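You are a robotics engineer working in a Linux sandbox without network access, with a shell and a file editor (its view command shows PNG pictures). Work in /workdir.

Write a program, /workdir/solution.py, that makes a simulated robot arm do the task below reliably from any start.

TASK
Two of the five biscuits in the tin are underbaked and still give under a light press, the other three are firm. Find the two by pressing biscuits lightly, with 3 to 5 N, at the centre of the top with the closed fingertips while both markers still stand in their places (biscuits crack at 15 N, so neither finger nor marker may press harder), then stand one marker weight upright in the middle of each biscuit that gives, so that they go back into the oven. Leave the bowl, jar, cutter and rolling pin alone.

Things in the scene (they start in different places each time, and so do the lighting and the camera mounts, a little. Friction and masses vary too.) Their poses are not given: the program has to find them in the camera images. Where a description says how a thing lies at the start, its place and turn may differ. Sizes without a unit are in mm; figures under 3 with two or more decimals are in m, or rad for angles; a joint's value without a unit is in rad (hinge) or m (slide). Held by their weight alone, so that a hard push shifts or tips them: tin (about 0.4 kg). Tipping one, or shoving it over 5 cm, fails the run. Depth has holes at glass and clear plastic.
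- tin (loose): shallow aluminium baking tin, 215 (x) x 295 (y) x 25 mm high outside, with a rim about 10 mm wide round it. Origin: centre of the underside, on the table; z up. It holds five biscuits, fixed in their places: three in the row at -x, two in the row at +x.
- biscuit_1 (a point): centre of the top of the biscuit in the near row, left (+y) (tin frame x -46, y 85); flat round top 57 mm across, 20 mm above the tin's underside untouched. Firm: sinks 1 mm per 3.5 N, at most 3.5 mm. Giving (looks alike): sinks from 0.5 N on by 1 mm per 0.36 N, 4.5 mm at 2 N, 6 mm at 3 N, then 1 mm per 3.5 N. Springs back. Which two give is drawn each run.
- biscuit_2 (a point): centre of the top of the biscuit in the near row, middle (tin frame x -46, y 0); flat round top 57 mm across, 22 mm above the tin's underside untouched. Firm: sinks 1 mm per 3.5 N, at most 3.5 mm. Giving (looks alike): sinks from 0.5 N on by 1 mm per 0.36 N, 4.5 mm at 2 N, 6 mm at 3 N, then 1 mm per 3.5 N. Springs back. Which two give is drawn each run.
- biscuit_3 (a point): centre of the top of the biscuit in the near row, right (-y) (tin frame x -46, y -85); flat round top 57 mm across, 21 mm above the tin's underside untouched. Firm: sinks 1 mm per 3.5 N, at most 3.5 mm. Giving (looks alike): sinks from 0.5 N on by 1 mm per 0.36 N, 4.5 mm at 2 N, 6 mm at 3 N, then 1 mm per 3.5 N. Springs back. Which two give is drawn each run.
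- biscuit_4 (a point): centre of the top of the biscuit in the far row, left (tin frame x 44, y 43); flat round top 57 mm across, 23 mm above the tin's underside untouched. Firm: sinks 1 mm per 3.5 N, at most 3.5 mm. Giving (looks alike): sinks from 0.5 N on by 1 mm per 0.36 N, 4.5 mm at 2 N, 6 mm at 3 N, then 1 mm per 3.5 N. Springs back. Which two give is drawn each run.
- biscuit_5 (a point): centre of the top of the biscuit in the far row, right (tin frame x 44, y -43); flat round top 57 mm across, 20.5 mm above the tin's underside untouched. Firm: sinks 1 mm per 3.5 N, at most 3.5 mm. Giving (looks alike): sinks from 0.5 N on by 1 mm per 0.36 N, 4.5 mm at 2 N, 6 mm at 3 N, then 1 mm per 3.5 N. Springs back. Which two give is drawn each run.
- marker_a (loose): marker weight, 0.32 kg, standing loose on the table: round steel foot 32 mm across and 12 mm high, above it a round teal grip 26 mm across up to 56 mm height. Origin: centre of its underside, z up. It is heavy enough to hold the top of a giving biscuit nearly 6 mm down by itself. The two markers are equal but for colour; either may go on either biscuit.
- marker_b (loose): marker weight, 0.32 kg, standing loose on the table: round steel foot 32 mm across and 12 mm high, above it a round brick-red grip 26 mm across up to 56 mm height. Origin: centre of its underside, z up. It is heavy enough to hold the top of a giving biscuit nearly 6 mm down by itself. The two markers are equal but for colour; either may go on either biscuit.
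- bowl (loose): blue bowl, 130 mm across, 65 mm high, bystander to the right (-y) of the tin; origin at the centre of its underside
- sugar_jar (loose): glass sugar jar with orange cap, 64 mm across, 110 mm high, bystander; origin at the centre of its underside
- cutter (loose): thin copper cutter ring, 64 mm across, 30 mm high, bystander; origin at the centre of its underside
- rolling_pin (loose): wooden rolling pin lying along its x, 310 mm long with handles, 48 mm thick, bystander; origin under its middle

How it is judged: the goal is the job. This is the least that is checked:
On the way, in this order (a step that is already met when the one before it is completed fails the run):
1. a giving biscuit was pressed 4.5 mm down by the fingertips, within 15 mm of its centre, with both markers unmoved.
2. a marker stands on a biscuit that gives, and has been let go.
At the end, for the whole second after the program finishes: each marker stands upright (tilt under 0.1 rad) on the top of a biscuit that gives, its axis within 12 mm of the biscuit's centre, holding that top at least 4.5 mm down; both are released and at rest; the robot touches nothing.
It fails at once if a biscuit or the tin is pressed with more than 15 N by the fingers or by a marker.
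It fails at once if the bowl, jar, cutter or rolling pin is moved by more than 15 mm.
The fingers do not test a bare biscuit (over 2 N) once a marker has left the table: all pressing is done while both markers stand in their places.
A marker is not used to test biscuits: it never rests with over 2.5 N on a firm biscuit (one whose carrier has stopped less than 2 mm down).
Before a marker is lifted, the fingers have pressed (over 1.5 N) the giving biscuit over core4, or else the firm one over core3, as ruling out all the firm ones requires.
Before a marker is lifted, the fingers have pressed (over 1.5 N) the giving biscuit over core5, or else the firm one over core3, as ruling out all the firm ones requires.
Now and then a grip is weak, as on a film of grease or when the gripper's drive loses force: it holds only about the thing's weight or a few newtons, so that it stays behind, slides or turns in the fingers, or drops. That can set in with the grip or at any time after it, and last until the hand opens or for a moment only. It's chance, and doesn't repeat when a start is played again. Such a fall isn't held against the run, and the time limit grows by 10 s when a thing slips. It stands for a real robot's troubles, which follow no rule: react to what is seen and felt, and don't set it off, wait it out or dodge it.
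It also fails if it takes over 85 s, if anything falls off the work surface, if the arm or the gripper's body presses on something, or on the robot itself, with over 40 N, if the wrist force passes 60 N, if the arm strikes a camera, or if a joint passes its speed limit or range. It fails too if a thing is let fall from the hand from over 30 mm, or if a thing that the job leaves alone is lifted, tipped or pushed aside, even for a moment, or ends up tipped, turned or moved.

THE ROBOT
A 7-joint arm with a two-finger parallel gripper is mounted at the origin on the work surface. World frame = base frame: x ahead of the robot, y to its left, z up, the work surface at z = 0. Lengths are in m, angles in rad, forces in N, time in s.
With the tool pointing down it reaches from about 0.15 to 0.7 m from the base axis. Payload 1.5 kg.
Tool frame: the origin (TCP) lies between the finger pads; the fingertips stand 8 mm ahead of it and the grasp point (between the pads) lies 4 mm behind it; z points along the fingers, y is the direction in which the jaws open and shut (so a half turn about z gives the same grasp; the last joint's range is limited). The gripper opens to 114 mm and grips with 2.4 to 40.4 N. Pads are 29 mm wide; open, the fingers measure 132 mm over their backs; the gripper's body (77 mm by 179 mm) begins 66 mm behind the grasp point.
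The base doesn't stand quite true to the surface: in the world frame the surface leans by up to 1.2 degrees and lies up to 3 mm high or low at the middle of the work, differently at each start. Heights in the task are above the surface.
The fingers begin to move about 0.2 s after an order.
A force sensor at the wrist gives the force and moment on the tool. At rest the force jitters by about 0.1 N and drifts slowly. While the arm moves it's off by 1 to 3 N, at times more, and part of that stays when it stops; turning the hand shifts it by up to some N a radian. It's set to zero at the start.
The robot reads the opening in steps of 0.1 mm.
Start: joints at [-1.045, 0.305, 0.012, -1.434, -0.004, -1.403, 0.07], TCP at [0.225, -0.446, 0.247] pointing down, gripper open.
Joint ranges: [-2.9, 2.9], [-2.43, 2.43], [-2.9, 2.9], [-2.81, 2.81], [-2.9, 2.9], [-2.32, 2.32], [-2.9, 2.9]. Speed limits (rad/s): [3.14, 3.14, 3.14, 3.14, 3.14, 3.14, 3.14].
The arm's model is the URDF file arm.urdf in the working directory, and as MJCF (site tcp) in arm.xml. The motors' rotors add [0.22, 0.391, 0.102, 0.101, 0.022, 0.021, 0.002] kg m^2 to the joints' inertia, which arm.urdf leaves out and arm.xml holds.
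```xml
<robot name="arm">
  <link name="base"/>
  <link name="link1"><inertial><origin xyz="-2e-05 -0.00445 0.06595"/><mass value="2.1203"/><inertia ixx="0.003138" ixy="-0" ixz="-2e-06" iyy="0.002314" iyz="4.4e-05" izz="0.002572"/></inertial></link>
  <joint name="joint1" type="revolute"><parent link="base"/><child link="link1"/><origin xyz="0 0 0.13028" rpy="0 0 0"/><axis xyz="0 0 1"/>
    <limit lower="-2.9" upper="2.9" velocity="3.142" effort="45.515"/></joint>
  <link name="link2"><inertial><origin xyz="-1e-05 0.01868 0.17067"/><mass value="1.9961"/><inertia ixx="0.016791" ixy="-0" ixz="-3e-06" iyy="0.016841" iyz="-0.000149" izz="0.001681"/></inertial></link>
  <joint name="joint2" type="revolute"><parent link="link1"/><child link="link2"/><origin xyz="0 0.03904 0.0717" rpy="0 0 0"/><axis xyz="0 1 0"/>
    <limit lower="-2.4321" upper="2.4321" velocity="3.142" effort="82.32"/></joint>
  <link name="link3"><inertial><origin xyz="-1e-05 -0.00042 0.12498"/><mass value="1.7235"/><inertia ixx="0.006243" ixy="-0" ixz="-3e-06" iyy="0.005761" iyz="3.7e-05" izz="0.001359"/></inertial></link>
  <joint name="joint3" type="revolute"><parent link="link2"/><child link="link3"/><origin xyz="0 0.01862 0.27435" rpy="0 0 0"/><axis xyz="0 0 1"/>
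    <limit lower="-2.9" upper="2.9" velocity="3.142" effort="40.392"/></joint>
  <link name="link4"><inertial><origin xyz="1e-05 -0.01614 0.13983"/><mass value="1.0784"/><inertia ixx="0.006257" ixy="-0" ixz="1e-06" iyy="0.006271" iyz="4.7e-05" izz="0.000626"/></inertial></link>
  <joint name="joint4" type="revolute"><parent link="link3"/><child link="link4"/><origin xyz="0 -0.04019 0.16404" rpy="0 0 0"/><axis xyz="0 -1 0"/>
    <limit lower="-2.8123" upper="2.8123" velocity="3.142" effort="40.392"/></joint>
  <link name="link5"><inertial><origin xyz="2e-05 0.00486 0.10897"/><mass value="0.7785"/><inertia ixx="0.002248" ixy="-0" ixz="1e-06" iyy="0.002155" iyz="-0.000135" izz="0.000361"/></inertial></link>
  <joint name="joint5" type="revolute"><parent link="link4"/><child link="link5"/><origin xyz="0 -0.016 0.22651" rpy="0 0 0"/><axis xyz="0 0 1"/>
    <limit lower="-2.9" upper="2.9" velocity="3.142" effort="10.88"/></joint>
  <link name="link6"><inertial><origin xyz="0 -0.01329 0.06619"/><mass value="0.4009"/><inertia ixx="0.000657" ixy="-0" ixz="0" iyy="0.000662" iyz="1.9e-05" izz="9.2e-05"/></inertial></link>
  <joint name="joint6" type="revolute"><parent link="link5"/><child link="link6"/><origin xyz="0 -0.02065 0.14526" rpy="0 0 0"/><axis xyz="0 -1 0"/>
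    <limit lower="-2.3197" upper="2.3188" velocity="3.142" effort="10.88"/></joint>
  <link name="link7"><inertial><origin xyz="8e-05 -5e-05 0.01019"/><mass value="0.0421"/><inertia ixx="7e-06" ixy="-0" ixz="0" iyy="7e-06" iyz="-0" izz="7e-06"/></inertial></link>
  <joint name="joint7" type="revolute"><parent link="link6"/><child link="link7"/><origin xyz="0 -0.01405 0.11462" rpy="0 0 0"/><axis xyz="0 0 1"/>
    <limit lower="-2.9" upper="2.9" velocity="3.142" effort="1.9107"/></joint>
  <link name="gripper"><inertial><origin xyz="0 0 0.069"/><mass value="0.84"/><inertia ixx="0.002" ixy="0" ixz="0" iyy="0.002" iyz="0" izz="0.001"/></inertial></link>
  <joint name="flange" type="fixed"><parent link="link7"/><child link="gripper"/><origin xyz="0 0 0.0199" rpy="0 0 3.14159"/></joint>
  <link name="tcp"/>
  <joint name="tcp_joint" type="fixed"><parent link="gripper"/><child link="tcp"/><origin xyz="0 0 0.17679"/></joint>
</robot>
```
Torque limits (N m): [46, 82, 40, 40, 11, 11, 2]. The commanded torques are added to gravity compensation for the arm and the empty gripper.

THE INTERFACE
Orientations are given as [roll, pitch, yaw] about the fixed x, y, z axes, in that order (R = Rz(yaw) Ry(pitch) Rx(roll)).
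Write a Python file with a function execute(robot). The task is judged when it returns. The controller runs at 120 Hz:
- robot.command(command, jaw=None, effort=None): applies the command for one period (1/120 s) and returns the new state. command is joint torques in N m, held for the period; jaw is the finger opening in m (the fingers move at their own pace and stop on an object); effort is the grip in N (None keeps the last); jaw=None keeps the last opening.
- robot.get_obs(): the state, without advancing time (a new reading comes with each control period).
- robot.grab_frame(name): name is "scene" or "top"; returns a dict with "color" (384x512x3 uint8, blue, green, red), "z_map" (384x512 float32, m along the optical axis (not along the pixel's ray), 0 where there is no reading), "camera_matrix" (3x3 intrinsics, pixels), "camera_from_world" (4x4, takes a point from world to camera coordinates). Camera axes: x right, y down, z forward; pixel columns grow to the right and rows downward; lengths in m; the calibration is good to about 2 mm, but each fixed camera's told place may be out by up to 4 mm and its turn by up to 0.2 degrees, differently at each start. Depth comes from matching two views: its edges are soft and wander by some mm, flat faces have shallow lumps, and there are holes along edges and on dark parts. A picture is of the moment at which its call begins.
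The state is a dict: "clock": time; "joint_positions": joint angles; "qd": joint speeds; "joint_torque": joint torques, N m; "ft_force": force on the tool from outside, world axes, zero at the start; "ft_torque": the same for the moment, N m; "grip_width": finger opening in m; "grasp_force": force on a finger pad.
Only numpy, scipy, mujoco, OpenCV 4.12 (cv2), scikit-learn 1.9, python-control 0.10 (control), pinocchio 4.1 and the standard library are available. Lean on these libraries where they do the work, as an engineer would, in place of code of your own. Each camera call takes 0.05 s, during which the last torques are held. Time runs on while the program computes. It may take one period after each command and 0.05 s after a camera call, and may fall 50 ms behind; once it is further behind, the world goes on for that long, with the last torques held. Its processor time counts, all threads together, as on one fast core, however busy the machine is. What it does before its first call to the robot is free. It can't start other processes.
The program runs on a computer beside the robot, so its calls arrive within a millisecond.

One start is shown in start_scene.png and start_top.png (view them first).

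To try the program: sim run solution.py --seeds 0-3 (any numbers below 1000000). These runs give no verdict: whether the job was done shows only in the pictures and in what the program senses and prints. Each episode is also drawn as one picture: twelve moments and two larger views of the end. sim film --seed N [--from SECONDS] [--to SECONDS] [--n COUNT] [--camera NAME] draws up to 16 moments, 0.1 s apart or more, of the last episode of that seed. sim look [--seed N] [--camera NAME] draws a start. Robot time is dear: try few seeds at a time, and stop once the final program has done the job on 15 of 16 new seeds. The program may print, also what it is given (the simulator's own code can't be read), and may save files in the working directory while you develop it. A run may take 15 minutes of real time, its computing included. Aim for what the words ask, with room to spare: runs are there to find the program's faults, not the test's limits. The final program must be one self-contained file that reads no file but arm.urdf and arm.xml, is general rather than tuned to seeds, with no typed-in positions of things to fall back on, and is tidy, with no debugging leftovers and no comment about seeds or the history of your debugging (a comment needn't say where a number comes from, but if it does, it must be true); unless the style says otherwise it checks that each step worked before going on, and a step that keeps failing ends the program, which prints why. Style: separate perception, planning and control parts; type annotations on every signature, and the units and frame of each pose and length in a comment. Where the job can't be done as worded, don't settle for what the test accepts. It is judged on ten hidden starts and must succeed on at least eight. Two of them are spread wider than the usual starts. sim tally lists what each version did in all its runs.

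View /workdir/start_scene.png

View /workdir/start_top.png

```bash
cd /workdir; ls -la; cat arm.xml; sim --help; nproc
```

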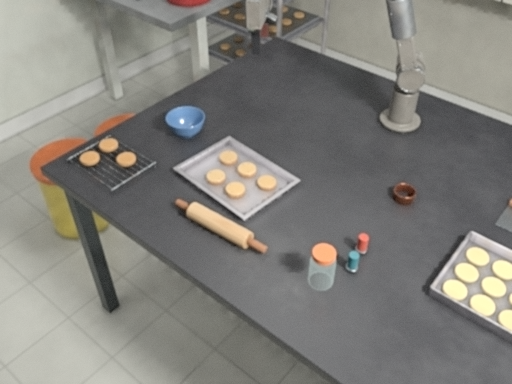

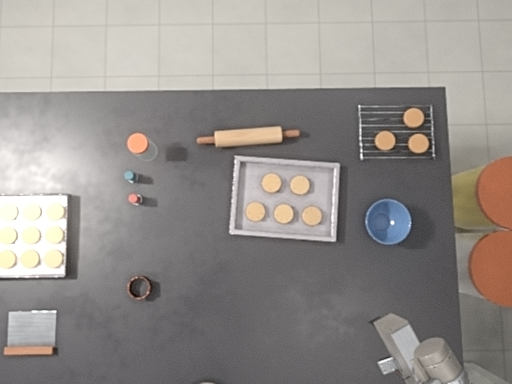

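```text
total 516
drwxr-xr-x  3 agent agent   4096 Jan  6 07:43 .
drwxr-xr-x 23 root  root    4096 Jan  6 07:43 ..
-rw-r--r--  1 agent agent   3461 Jan  1  1970 arm.urdf
-rw-r--r--  1 agent agent   2403 Jan  1  1970 arm.xml
drwxr-xr-x  2 agent agent   4096 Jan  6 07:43 pics
-rw-r--r--  1 agent agent 260859 Jan  1  1970 start_scene.png
-rw-r--r--  1 agent agent 243498 Jan  1  1970 start_top.png
<mujoco model="arm">
  <compiler angle="radian" eulerseq="XYZ"/>
  <worldbody>
    <body name="link1" pos="0 0 0.13028" euler="0 0 0">
      <joint name="joint1" axis="0 0 1" range="-2.9 2.9" armature="0.22"/>
      <inertial pos="-2e-05 -0.00445 0.06595" mass="2.1203" fullinertia="0.003138 0.002314 0.002572 -0 -2e-06 4.4e-05"/>
      <body name="link2" pos="0 0.03904 0.0717" euler="0 0 0">
        <joint name="joint2" axis="0 1 0" range="-2.4321 2.4321" armature="0.391"/>
        <inertial pos="-1e-05 0.01868 0.17067" mass="1.9961" fullinertia="0.016791 0.016841 0.001681 -0 -3e-06 -0.000149"/>
        <body name="link3" pos="0 0.01862 0.27435" euler="0 0 0">
          <joint name="joint3" axis="0 0 1" range="-2.9 2.9" armature="0.102"/>
          <inertial pos="-1e-05 -0.00042 0.12498" mass="1.7235" fullinertia="0.006243 0.005761 0.001359 -0 -3e-06 3.7e-05"/>
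          <body name="link4" pos="0 -0.04019 0.16404" euler="0 0 0">
            <joint name="joint4" axis="0 -1 0" range="-2.8123 2.8123" armature="0.101"/>
            <inertial pos="1e-05 -0.01614 0.13983" mass="1.0784" fullinertia="0.006257 0.006271 0.000626 -0 1e-06 4.7e-05"/>
            <body name="link5" pos="0 -0.016 0.22651" euler="0 0 0">
              <joint name="joint5" axis="0 0 1" range="-2.9 2.9" armature="0.0219"/>
              <inertial pos="2e-05 0.00486 0.10897" mass="0.7785" fullinertia="0.002248 0.002155 0.000361 -0 1e-06 -0.000135"/>
              <body name="link6" pos="0 -0.02065 0.14526" euler="0 0 0">
                <joint name="joint6" axis="0 -1 0" range="-2.3197 2.3188" armature="0.0215"/>
                <inertial pos="0 -0.01329 0.06619" mass="0.4009" fullinertia="0.000657 0.000662 9.2e-05 -0 0 1.9e-05"/>
                <body name="link7" pos="0 -0.01405 0.11462" euler="0 0 0">
                  <joint name="joint7" axis="0 0 1" range="-2.9 2.9" armature="0.00223"/>
                  <inertial pos="8e-05 -5e-05 0.01019" mass="0.0421" fullinertia="7e-06 7e-06 7e-06 -0 0 -0"/>
                  <body name="gripper" pos="0 0 0.0199" euler="0 0 3.14159">
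                    <inertial pos="0 0 0.069" mass="0.84" diaginertia="0.002 0.002 0.001"/>
                    <site name="tcp" pos="0 0 0.17679"/>
                  </body>
                </body>
              </body>
            </body>
          </body>
        </body>
      </body>
    </body>
  </worldbody>
</mujoco>usage: sim [-h] {run,look,film,tally} ...

positional arguments:
  {run,look,film,tally}

options:
  -h, --help            show this help message and exit
4
```

```bash
cd /workdir; sim run --help; sim look --help; sim film --help; sim tally; ls pics
mkdir -p dev data
cat > dev/grab.py <<'E'
import numpy as np, pickle, time, os
def execute(robot):
    o=robot.get_obs(); fr=[]
    for i in range(3):
        fr.append({n:robot.grab_frame(n) for n in ("top","scene")})
    k=len([f for f in os.listdir('data') if f.startswith('g')])
    import hashlib
    h=hashlib.md5(fr[0]['top']['camera_from_world'].tobytes()).hexdigest()[:6]
    pickle.dump((o,fr),open(f'data/g_{h}.pkl','wb'))
    print(h,o, robot.get_obs())
E
sim run dev/grab.py --seeds 0-7
```

```text
usage: sim run [-h] [--seeds SEEDS] [--film] program

positional arguments:
  program

options:
  -h, --help     show this help message and exit
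  --seeds SEEDS
  --film
usage: sim look [-h] [--seed SEED] [--camera CAMERA]

options:
  -h, --help       show this help message and exit
  --seed SEED
  --camera CAMERA
usage: sim film [-h] [--seed SEED] [--from START] [--to STOP] [--n N]
                [--camera CAMERA]

options:
  -h, --help       show this help message and exit
  --seed SEED
  --from START
  --to STOP
  --n N
  --camera CAMERA
no runs yet
seed 0: ran (1.6 s)
  peaks (forces smoothed over 0.04 s; joint_speed as a share of its limit): {'wrist_N': 1.33, 'joint_speed': 0.06}
  printed:
    963907 {'clock': 0.0, 'joint_positions': array([-1.04617817e+00,  3.09172617e-01,  1.43975904e-02, -1.43858740e+00,
            2.85046051e-04, -1.40020258e+00,  6.80757680e-02]), 'qd': array([-1.32877261e-03, -5.57324812e-04, -1.10029945e-03, -1.70771619e-05,
            5.81095525e-04,  2.04978313e-03,  1.39433519e-04]), 'joint_torque': array([-1.52308261e-01, -1.51264697e+01, -6.15953603e-01,  8.32357594e+00,
           -3.51178921e-01, -3.53277257e-03,  4.06741367e-02]), 'ft_force': array([0., 0., 0.]), 'ft_torque': array([-0.00220638, -0.00142717, -0.00331875]), 'grasp_force': 0.0, 'grip_width': 0.11424} {'clock': 0.3, 'joint_positions': array([-1.04362449e+00,  3.09231557e-01,  1.44361476e-02, -1.43862839e+00,
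            7.93480003e-04, -1.40036515e+00,  6.74389381e-02]), 'qd': array([-2.12463525e-04,  3.03882853e-05,  1.72023058e-04, -2.54105226e-04,
            7.78135672e-04,  2.36064597e-04, -7.61565958e-05]), 'joint_torque': array([-2.09785479e-02, -1.56061671e+01, -6.30532360e-01,  8.63965483e+00,
           -3.31677796e-01, -6.12897066e-03,  1.39449698e-02]), 'ft_force': array([0.05225991, 0.2382928 , 0.01214751]), 'ft_torque': array([ 0.01700262, -0.03894456, -0.00166446]), 'grasp_force': 0.0, 'grip_width': 0.11424}
seed 1: ran (1.6 s)
  peaks (forces smoothed over 0.04 s; joint_speed as a share of its limit): {'wrist_N': 1.55, 'joint_speed': 0.05}
  printed:
    20caac {'clock': 0.0, 'joint_positions': array([-1.04635625e+00,  3.09116707e-01,  1.43352063e-02, -1.43853739e+00,
            1.27085507e-04, -1.39979088e+00,  6.78826931e-02]), 'qd': array([-1.13574220e-03, -6.73178024e-05,  1.41305425e-03,  1.10990192e-03,
            6.92736402e-04,  1.04900308e-03,  5.29074542e-04]), 'joint_torque': array([ 3.00430976e-01, -1.51088922e+01, -4.04330019e-01,  8.35112100e+00,
           -3.16421021e-01,  9.72435337e-03,  4.02182666e-02]), 'ft_force': array([0., 0., 0.]), 'ft_torque': array([ 0.00327497, -0.00749299,  0.00221688]), 'grasp_force': 0.0, 'grip_width': 0.11424} {'clock': 0.3, 'joint_positions': array([-1.04707797e+00,  3.09204097e-01,  1.43438545e-02, -1.43857485e+00,
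            5.04786055e-04, -1.40002076e+00,  6.60900796e-02]), 'qd': array([ 0.00036227, -0.00039376, -0.00017337,  0.00038138, -0.0001594 ,
            0.00021223, -0.0002068 ]), 'joint_torque': array([  0.24567399, -15.71983215,  -0.45278242,   8.58877681,
            -0.39501082,  -0.05909085,  -0.01728269]), 'ft_force': array([ 0.04737024,  0.57749306, -0.16420104]), 'ft_torque': array([ 0.02575413, -0.00638576,  0.0128852 ]), 'grasp_force': 0.0, 'grip_width': 0.11424}
seed 2: ran (1.6 s)
  peaks (forces smoothed over 0.04 s; joint_speed as a share of its limit): {'wrist_N': 1.17, 'joint_speed': 0.05}
  printed:
    d177e6 {'clock': 0.0, 'joint_positions': array([-1.04287914e+00,  3.09182121e-01,  1.45969378e-02, -1.43856446e+00,
            8.32550398e-04, -1.40014831e+00,  6.83334331e-02]), 'qd': array([ 0.00079612,  0.00045959,  0.00076869, -0.00100076,  0.00063789,
            0.00038649,  0.00017223]), 'joint_torque': array([-2.39580145e-01, -1.50951889e+01, -7.04610102e-01,  8.32231787e+00,
           -3.58991314e-01,  7.51617126e-05, -7.11095828e-03]), 'ft_force': array([0., 0., 0.]), 'ft_torque': array([ 0.00082479,  0.00430299, -0.00234357]), 'grasp_force': 0.0, 'grip_width': 0.11424} {'clock': 0.3, 'joint_positions': array([-1.04319512e+00,  3.09238963e-01,  1.43982522e-02, -1.43862127e+00,
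            8.19664624e-04, -1.40015584e+00,  6.82949746e-02]), 'qd': array([-5.56461037e-04, -2.10211875e-04, -2.75507961e-04, -8.90507715e-05,
           -1.10327979e-04, -5.72827537e-05, -3.36378996e-04]), 'joint_torque': array([ -0.09666335, -15.58271935,  -0.68923923,   8.64022237,
            -0.46356094,   0.03545678,   0.02521753]), 'ft_force': array([-0.21975179, -0.17162804, -0.60398542]), 'ft_torque': array([ 0.00361414, -0.0037113 , -0.00495169]), 'grasp_force': 0.0, 'grip_width': 0.11424}
seed 3: ran (1.6 s)
  peaks (forces smoothed over 0.04 s; joint_speed as a share of its limit): {'wrist_N': 1.36, 'joint_speed': 0.04}
  printed:
    484f49 {'clock': 0.0, 'joint_positions': array([-1.04292435e+00,  3.09152297e-01,  1.44994627e-02, -1.43856722e+00,
            6.65501737e-04, -1.39972618e+00,  7.11884145e-02]), 'qd': array([ 1.31104228e-04,  7.19328097e-04, -2.57281956e-04, -6.82347967e-04,
            3.25369858e-05, -7.87450120e-04, -1.00655687e-06]), 'joint_torque': array([-3.63955188e-01, -1.53142687e+01, -8.12070295e-01,  8.25913538e+00,
           -3.51508036e-01, -3.76485833e-03,  4.89688027e-02]), 'ft_force': array([0., 0., 0.]), 'ft_torque': array([-0.00217964, -0.00303009, -0.00463353]), 'grasp_force': 0.0, 'grip_width': 0.11424} {'clock': 0.3, 'joint_positions': array([-1.04283573e+00,  3.09240333e-01,  1.46472202e-02, -1.43867366e+00,
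            8.02140575e-04, -1.39986013e+00,  7.12882934e-02]), 'qd': array([ 3.83854844e-05, -7.92889258e-05, -1.11509421e-03,  5.93568717e-05,
            1.13326394e-03,  5.35885205e-04, -2.14053679e-04]), 'joint_torque': array([ -0.20773996, -15.94310297,  -0.86758409,   8.54575139,
            -0.39545911,  -0.08116865,   0.05448883]), 'ft_force': array([-0.33040854,  0.49581889, -0.78731213]), 'ft_torque': array([ 0.0172516 , -0.00921938, -0.00599927]), 'grasp_force': 0.0, 'grip_width': 0.11424}
seed 4: ran (1.6 s)
  peaks (forces smoothed over 0.04 s; joint_speed as a share of its limit): {'wrist_N': 1.85, 'joint_speed': 0.05}
  printed:
    245d14 {'clock': 0.0, 'joint_positions': array([-1.04531712e+00,  3.09145394e-01,  1.43740769e-02, -1.43842615e+00,
           -1.64297059e-05, -1.40000585e+00,  6.77164489e-02]), 'qd': array([-3.93167783e-04, -5.95141879e-04, -6.08244164e-04,  2.65179227e-04,
            5.25872143e-04, -2.58284124e-04, -3.92765601e-06]), 'joint_torque': array([  0.26304214, -15.2764331 ,  -0.50294923,   8.28453921,
            -0.33125087,   0.04540992,  -0.01752969]), 'ft_force': array([0., 0., 0.]), 'ft_torque': array([ 0.00860641, -0.00618148,  0.0092423 ]), 'grasp_force': 0.0, 'grip_width': 0.11424} {'clock': 0.3, 'joint_positions': array([-1.04714887e+00,  3.09209004e-01,  1.43606130e-02, -1.43853180e+00,
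            3.63893302e-04, -1.39997999e+00,  6.70972799e-02]), 'qd': array([ 1.00251247e-03, -3.75362480e-04,  2.75775010e-04, -6.22049642e-04,
           -3.90845277e-04,  5.07214400e-05, -5.98903020e-05]), 'joint_torque': array([ 1.87523803e-01, -1.57296016e+01, -4.36575742e-01,  8.61881020e+00,
           -3.67605058e-01, -7.57279975e-02, -1.27608720e-02]), 'ft_force': array([ 0.77942389, -0.38316684, -0.18302926]), 'ft_torque': array([ 0.01357136, -0.03300176,  0.00448865]), 'grasp_force': 0.0, 'grip_width': 0.11424}
seed 5: ran (1.6 s)
  peaks (forces smoothed over 0.04 s; joint_speed as a share of its limit): {'wrist_N': 1.32, 'joint_speed': 0.05}
  printed:
    a1233e {'clock': 0.0, 'joint_positions': array([-1.04273711e+00,  3.09130105e-01,  1.47601317e-02, -1.43856685e+00,
            8.76451990e-04, -1.40339988e+00,  6.85962429e-02]), 'qd': array([-6.65540649e-04, -1.17856813e-03,  3.95211040e-04, -4.58682052e-05,
            6.46589825e-04, -1.62339285e-03, -7.68605048e-04]), 'joint_torque': array([-1.84642685e-01, -1.50511493e+01, -6.31047310e-01,  8.26004361e+00,
           -3.65541438e-01, -7.08909961e-03,  5.86219312e-02]), 'ft_force': array([0., 0., 0.]), 'ft_torque': array([-0.00072734,  0.00194686,  0.00312084]), 'grasp_force': 0.0, 'grip_width': 0.11424} {'clock': 0.3, 'joint_positions': array([-1.04316506e+00,  3.09230362e-01,  1.43922002e-02, -1.43863593e+00,
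            5.66342607e-04, -1.40247553e+00,  6.80523751e-02]), 'qd': array([-0.00041616, -0.00020946, -0.00038575, -0.00043547, -0.00066135,
            0.00066598,  0.00049449]), 'joint_torque': array([-1.51476607e-01, -1.55085952e+01, -5.89815455e-01,  8.61419742e+00,
           -3.49151537e-01,  5.81646900e-03, -6.02912959e-02]), 'ft_force': array([-0.36886116, -0.44678248, -0.23837132]), 'ft_torque': array([-0.03424245,  0.00521824, -0.0021615 ]), 'grasp_force': 0.0, 'grip_width': 0.11424}
seed 6: ran (1.6 s)
  peaks (forces smoothed over 0.04 s; joint_speed as a share of its limit): {'wrist_N': 1.66, 'joint_speed': 0.06}
  printed:
    d38a4f {'clock': 0.0, 'joint_positions': array([-1.04459192e+00,  3.09136553e-01,  1.43798444e-02, -1.43844012e+00,
            2.46068830e-04, -1.40318782e+00,  6.81678136e-02]), 'qd': array([ 7.80323923e-05, -6.96845375e-04, -4.23378336e-04,  3.74034449e-04,
            2.80853965e-04, -2.82130993e-04,  1.26406863e-04]), 'joint_torque': array([ 2.18474666e-01, -1.50708697e+01, -4.60114825e-01,  8.29201622e+00,
           -3.94885118e-01,  1.77238037e-02,  9.36927256e-03]), 'ft_force': array([0., 0., 0.]), 'ft_torque': array([0.00378633, 0.00137789, 0.00175613]), 'grasp_force': 0.0, 'grip_width': 0.11424} {'clock': 0.3, 'joint_positions': array([-1.04704869e+00,  3.09231238e-01,  1.44458869e-02, -1.43854443e+00,
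            1.25113447e-03, -1.40111298e+00,  6.77979783e-02]), 'qd': array([-9.58077164e-05,  1.47498324e-04,  1.15432605e-03,  1.01827617e-03,
           -3.77965516e-04, -6.70531313e-04, -6.45832686e-05]), 'joint_torque': array([  0.16954655, -15.52636472,  -0.54442757,   8.66448384,
            -0.32508493,  -0.07960079,  -0.04608452]), 'ft_force': array([ 0.60900658,  0.2811906 , -0.328283  ]), 'ft_torque': array([ 0.05913267, -0.08968378, -0.00486949]), 'grasp_force': 0.0, 'grip_width': 0.11424}
seed 7: ran (1.6 s)
  peaks (forces smoothed over 0.04 s; joint_speed as a share of its limit): {'wrist_N': 1.57, 'joint_speed': 0.05}
  printed:
    f23bde {'clock': 0.0, 'joint_positions': array([-1.04319902e+00,  3.09229747e-01,  1.43814380e-02, -1.43862617e+00,
            1.60627669e-04, -1.40007306e+00,  7.04874880e-02]), 'qd': array([ 5.08414299e-05,  1.04659630e-04,  1.07719335e-03, -7.75196481e-04,
            5.16798796e-04,  5.70416310e-04, -4.94278658e-04]), 'joint_torque': array([ -0.26999014, -15.15311786,  -0.79484413,   8.36699598,
            -0.35472107,  -0.05225558,   0.04379155]), 'ft_force': array([0., 0., 0.]), 'ft_torque': array([-0.00462188,  0.0030952 ,  0.0083851 ]), 'grasp_force': 0.0, 'grip_width': 0.11424} {'clock': 0.3, 'joint_positions': array([-1.04300625e+00,  3.09231048e-01,  1.44459258e-02, -1.43866770e+00,
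            7.28656832e-04, -1.40007377e+00,  7.03918193e-02]), 'qd': array([-0.00062451,  0.0001448 , -0.00029338, -0.0002046 , -0.00080007,
           -0.00011703,  0.00104435]), 'joint_torque': array([-3.39520614e-01, -1.56328896e+01, -7.53449141e-01,  8.61205840e+00,
           -4.06856340e-01, -2.58206480e-03,  1.61363846e-02]), 'ft_force': array([0.55071561, 0.17569613, 0.18049685]), 'ft_torque': array([ 0.03090412, -0.05346649, -0.00853078]), 'grasp_force': 0.0, 'grip_width': 0.11424}
8 run
```

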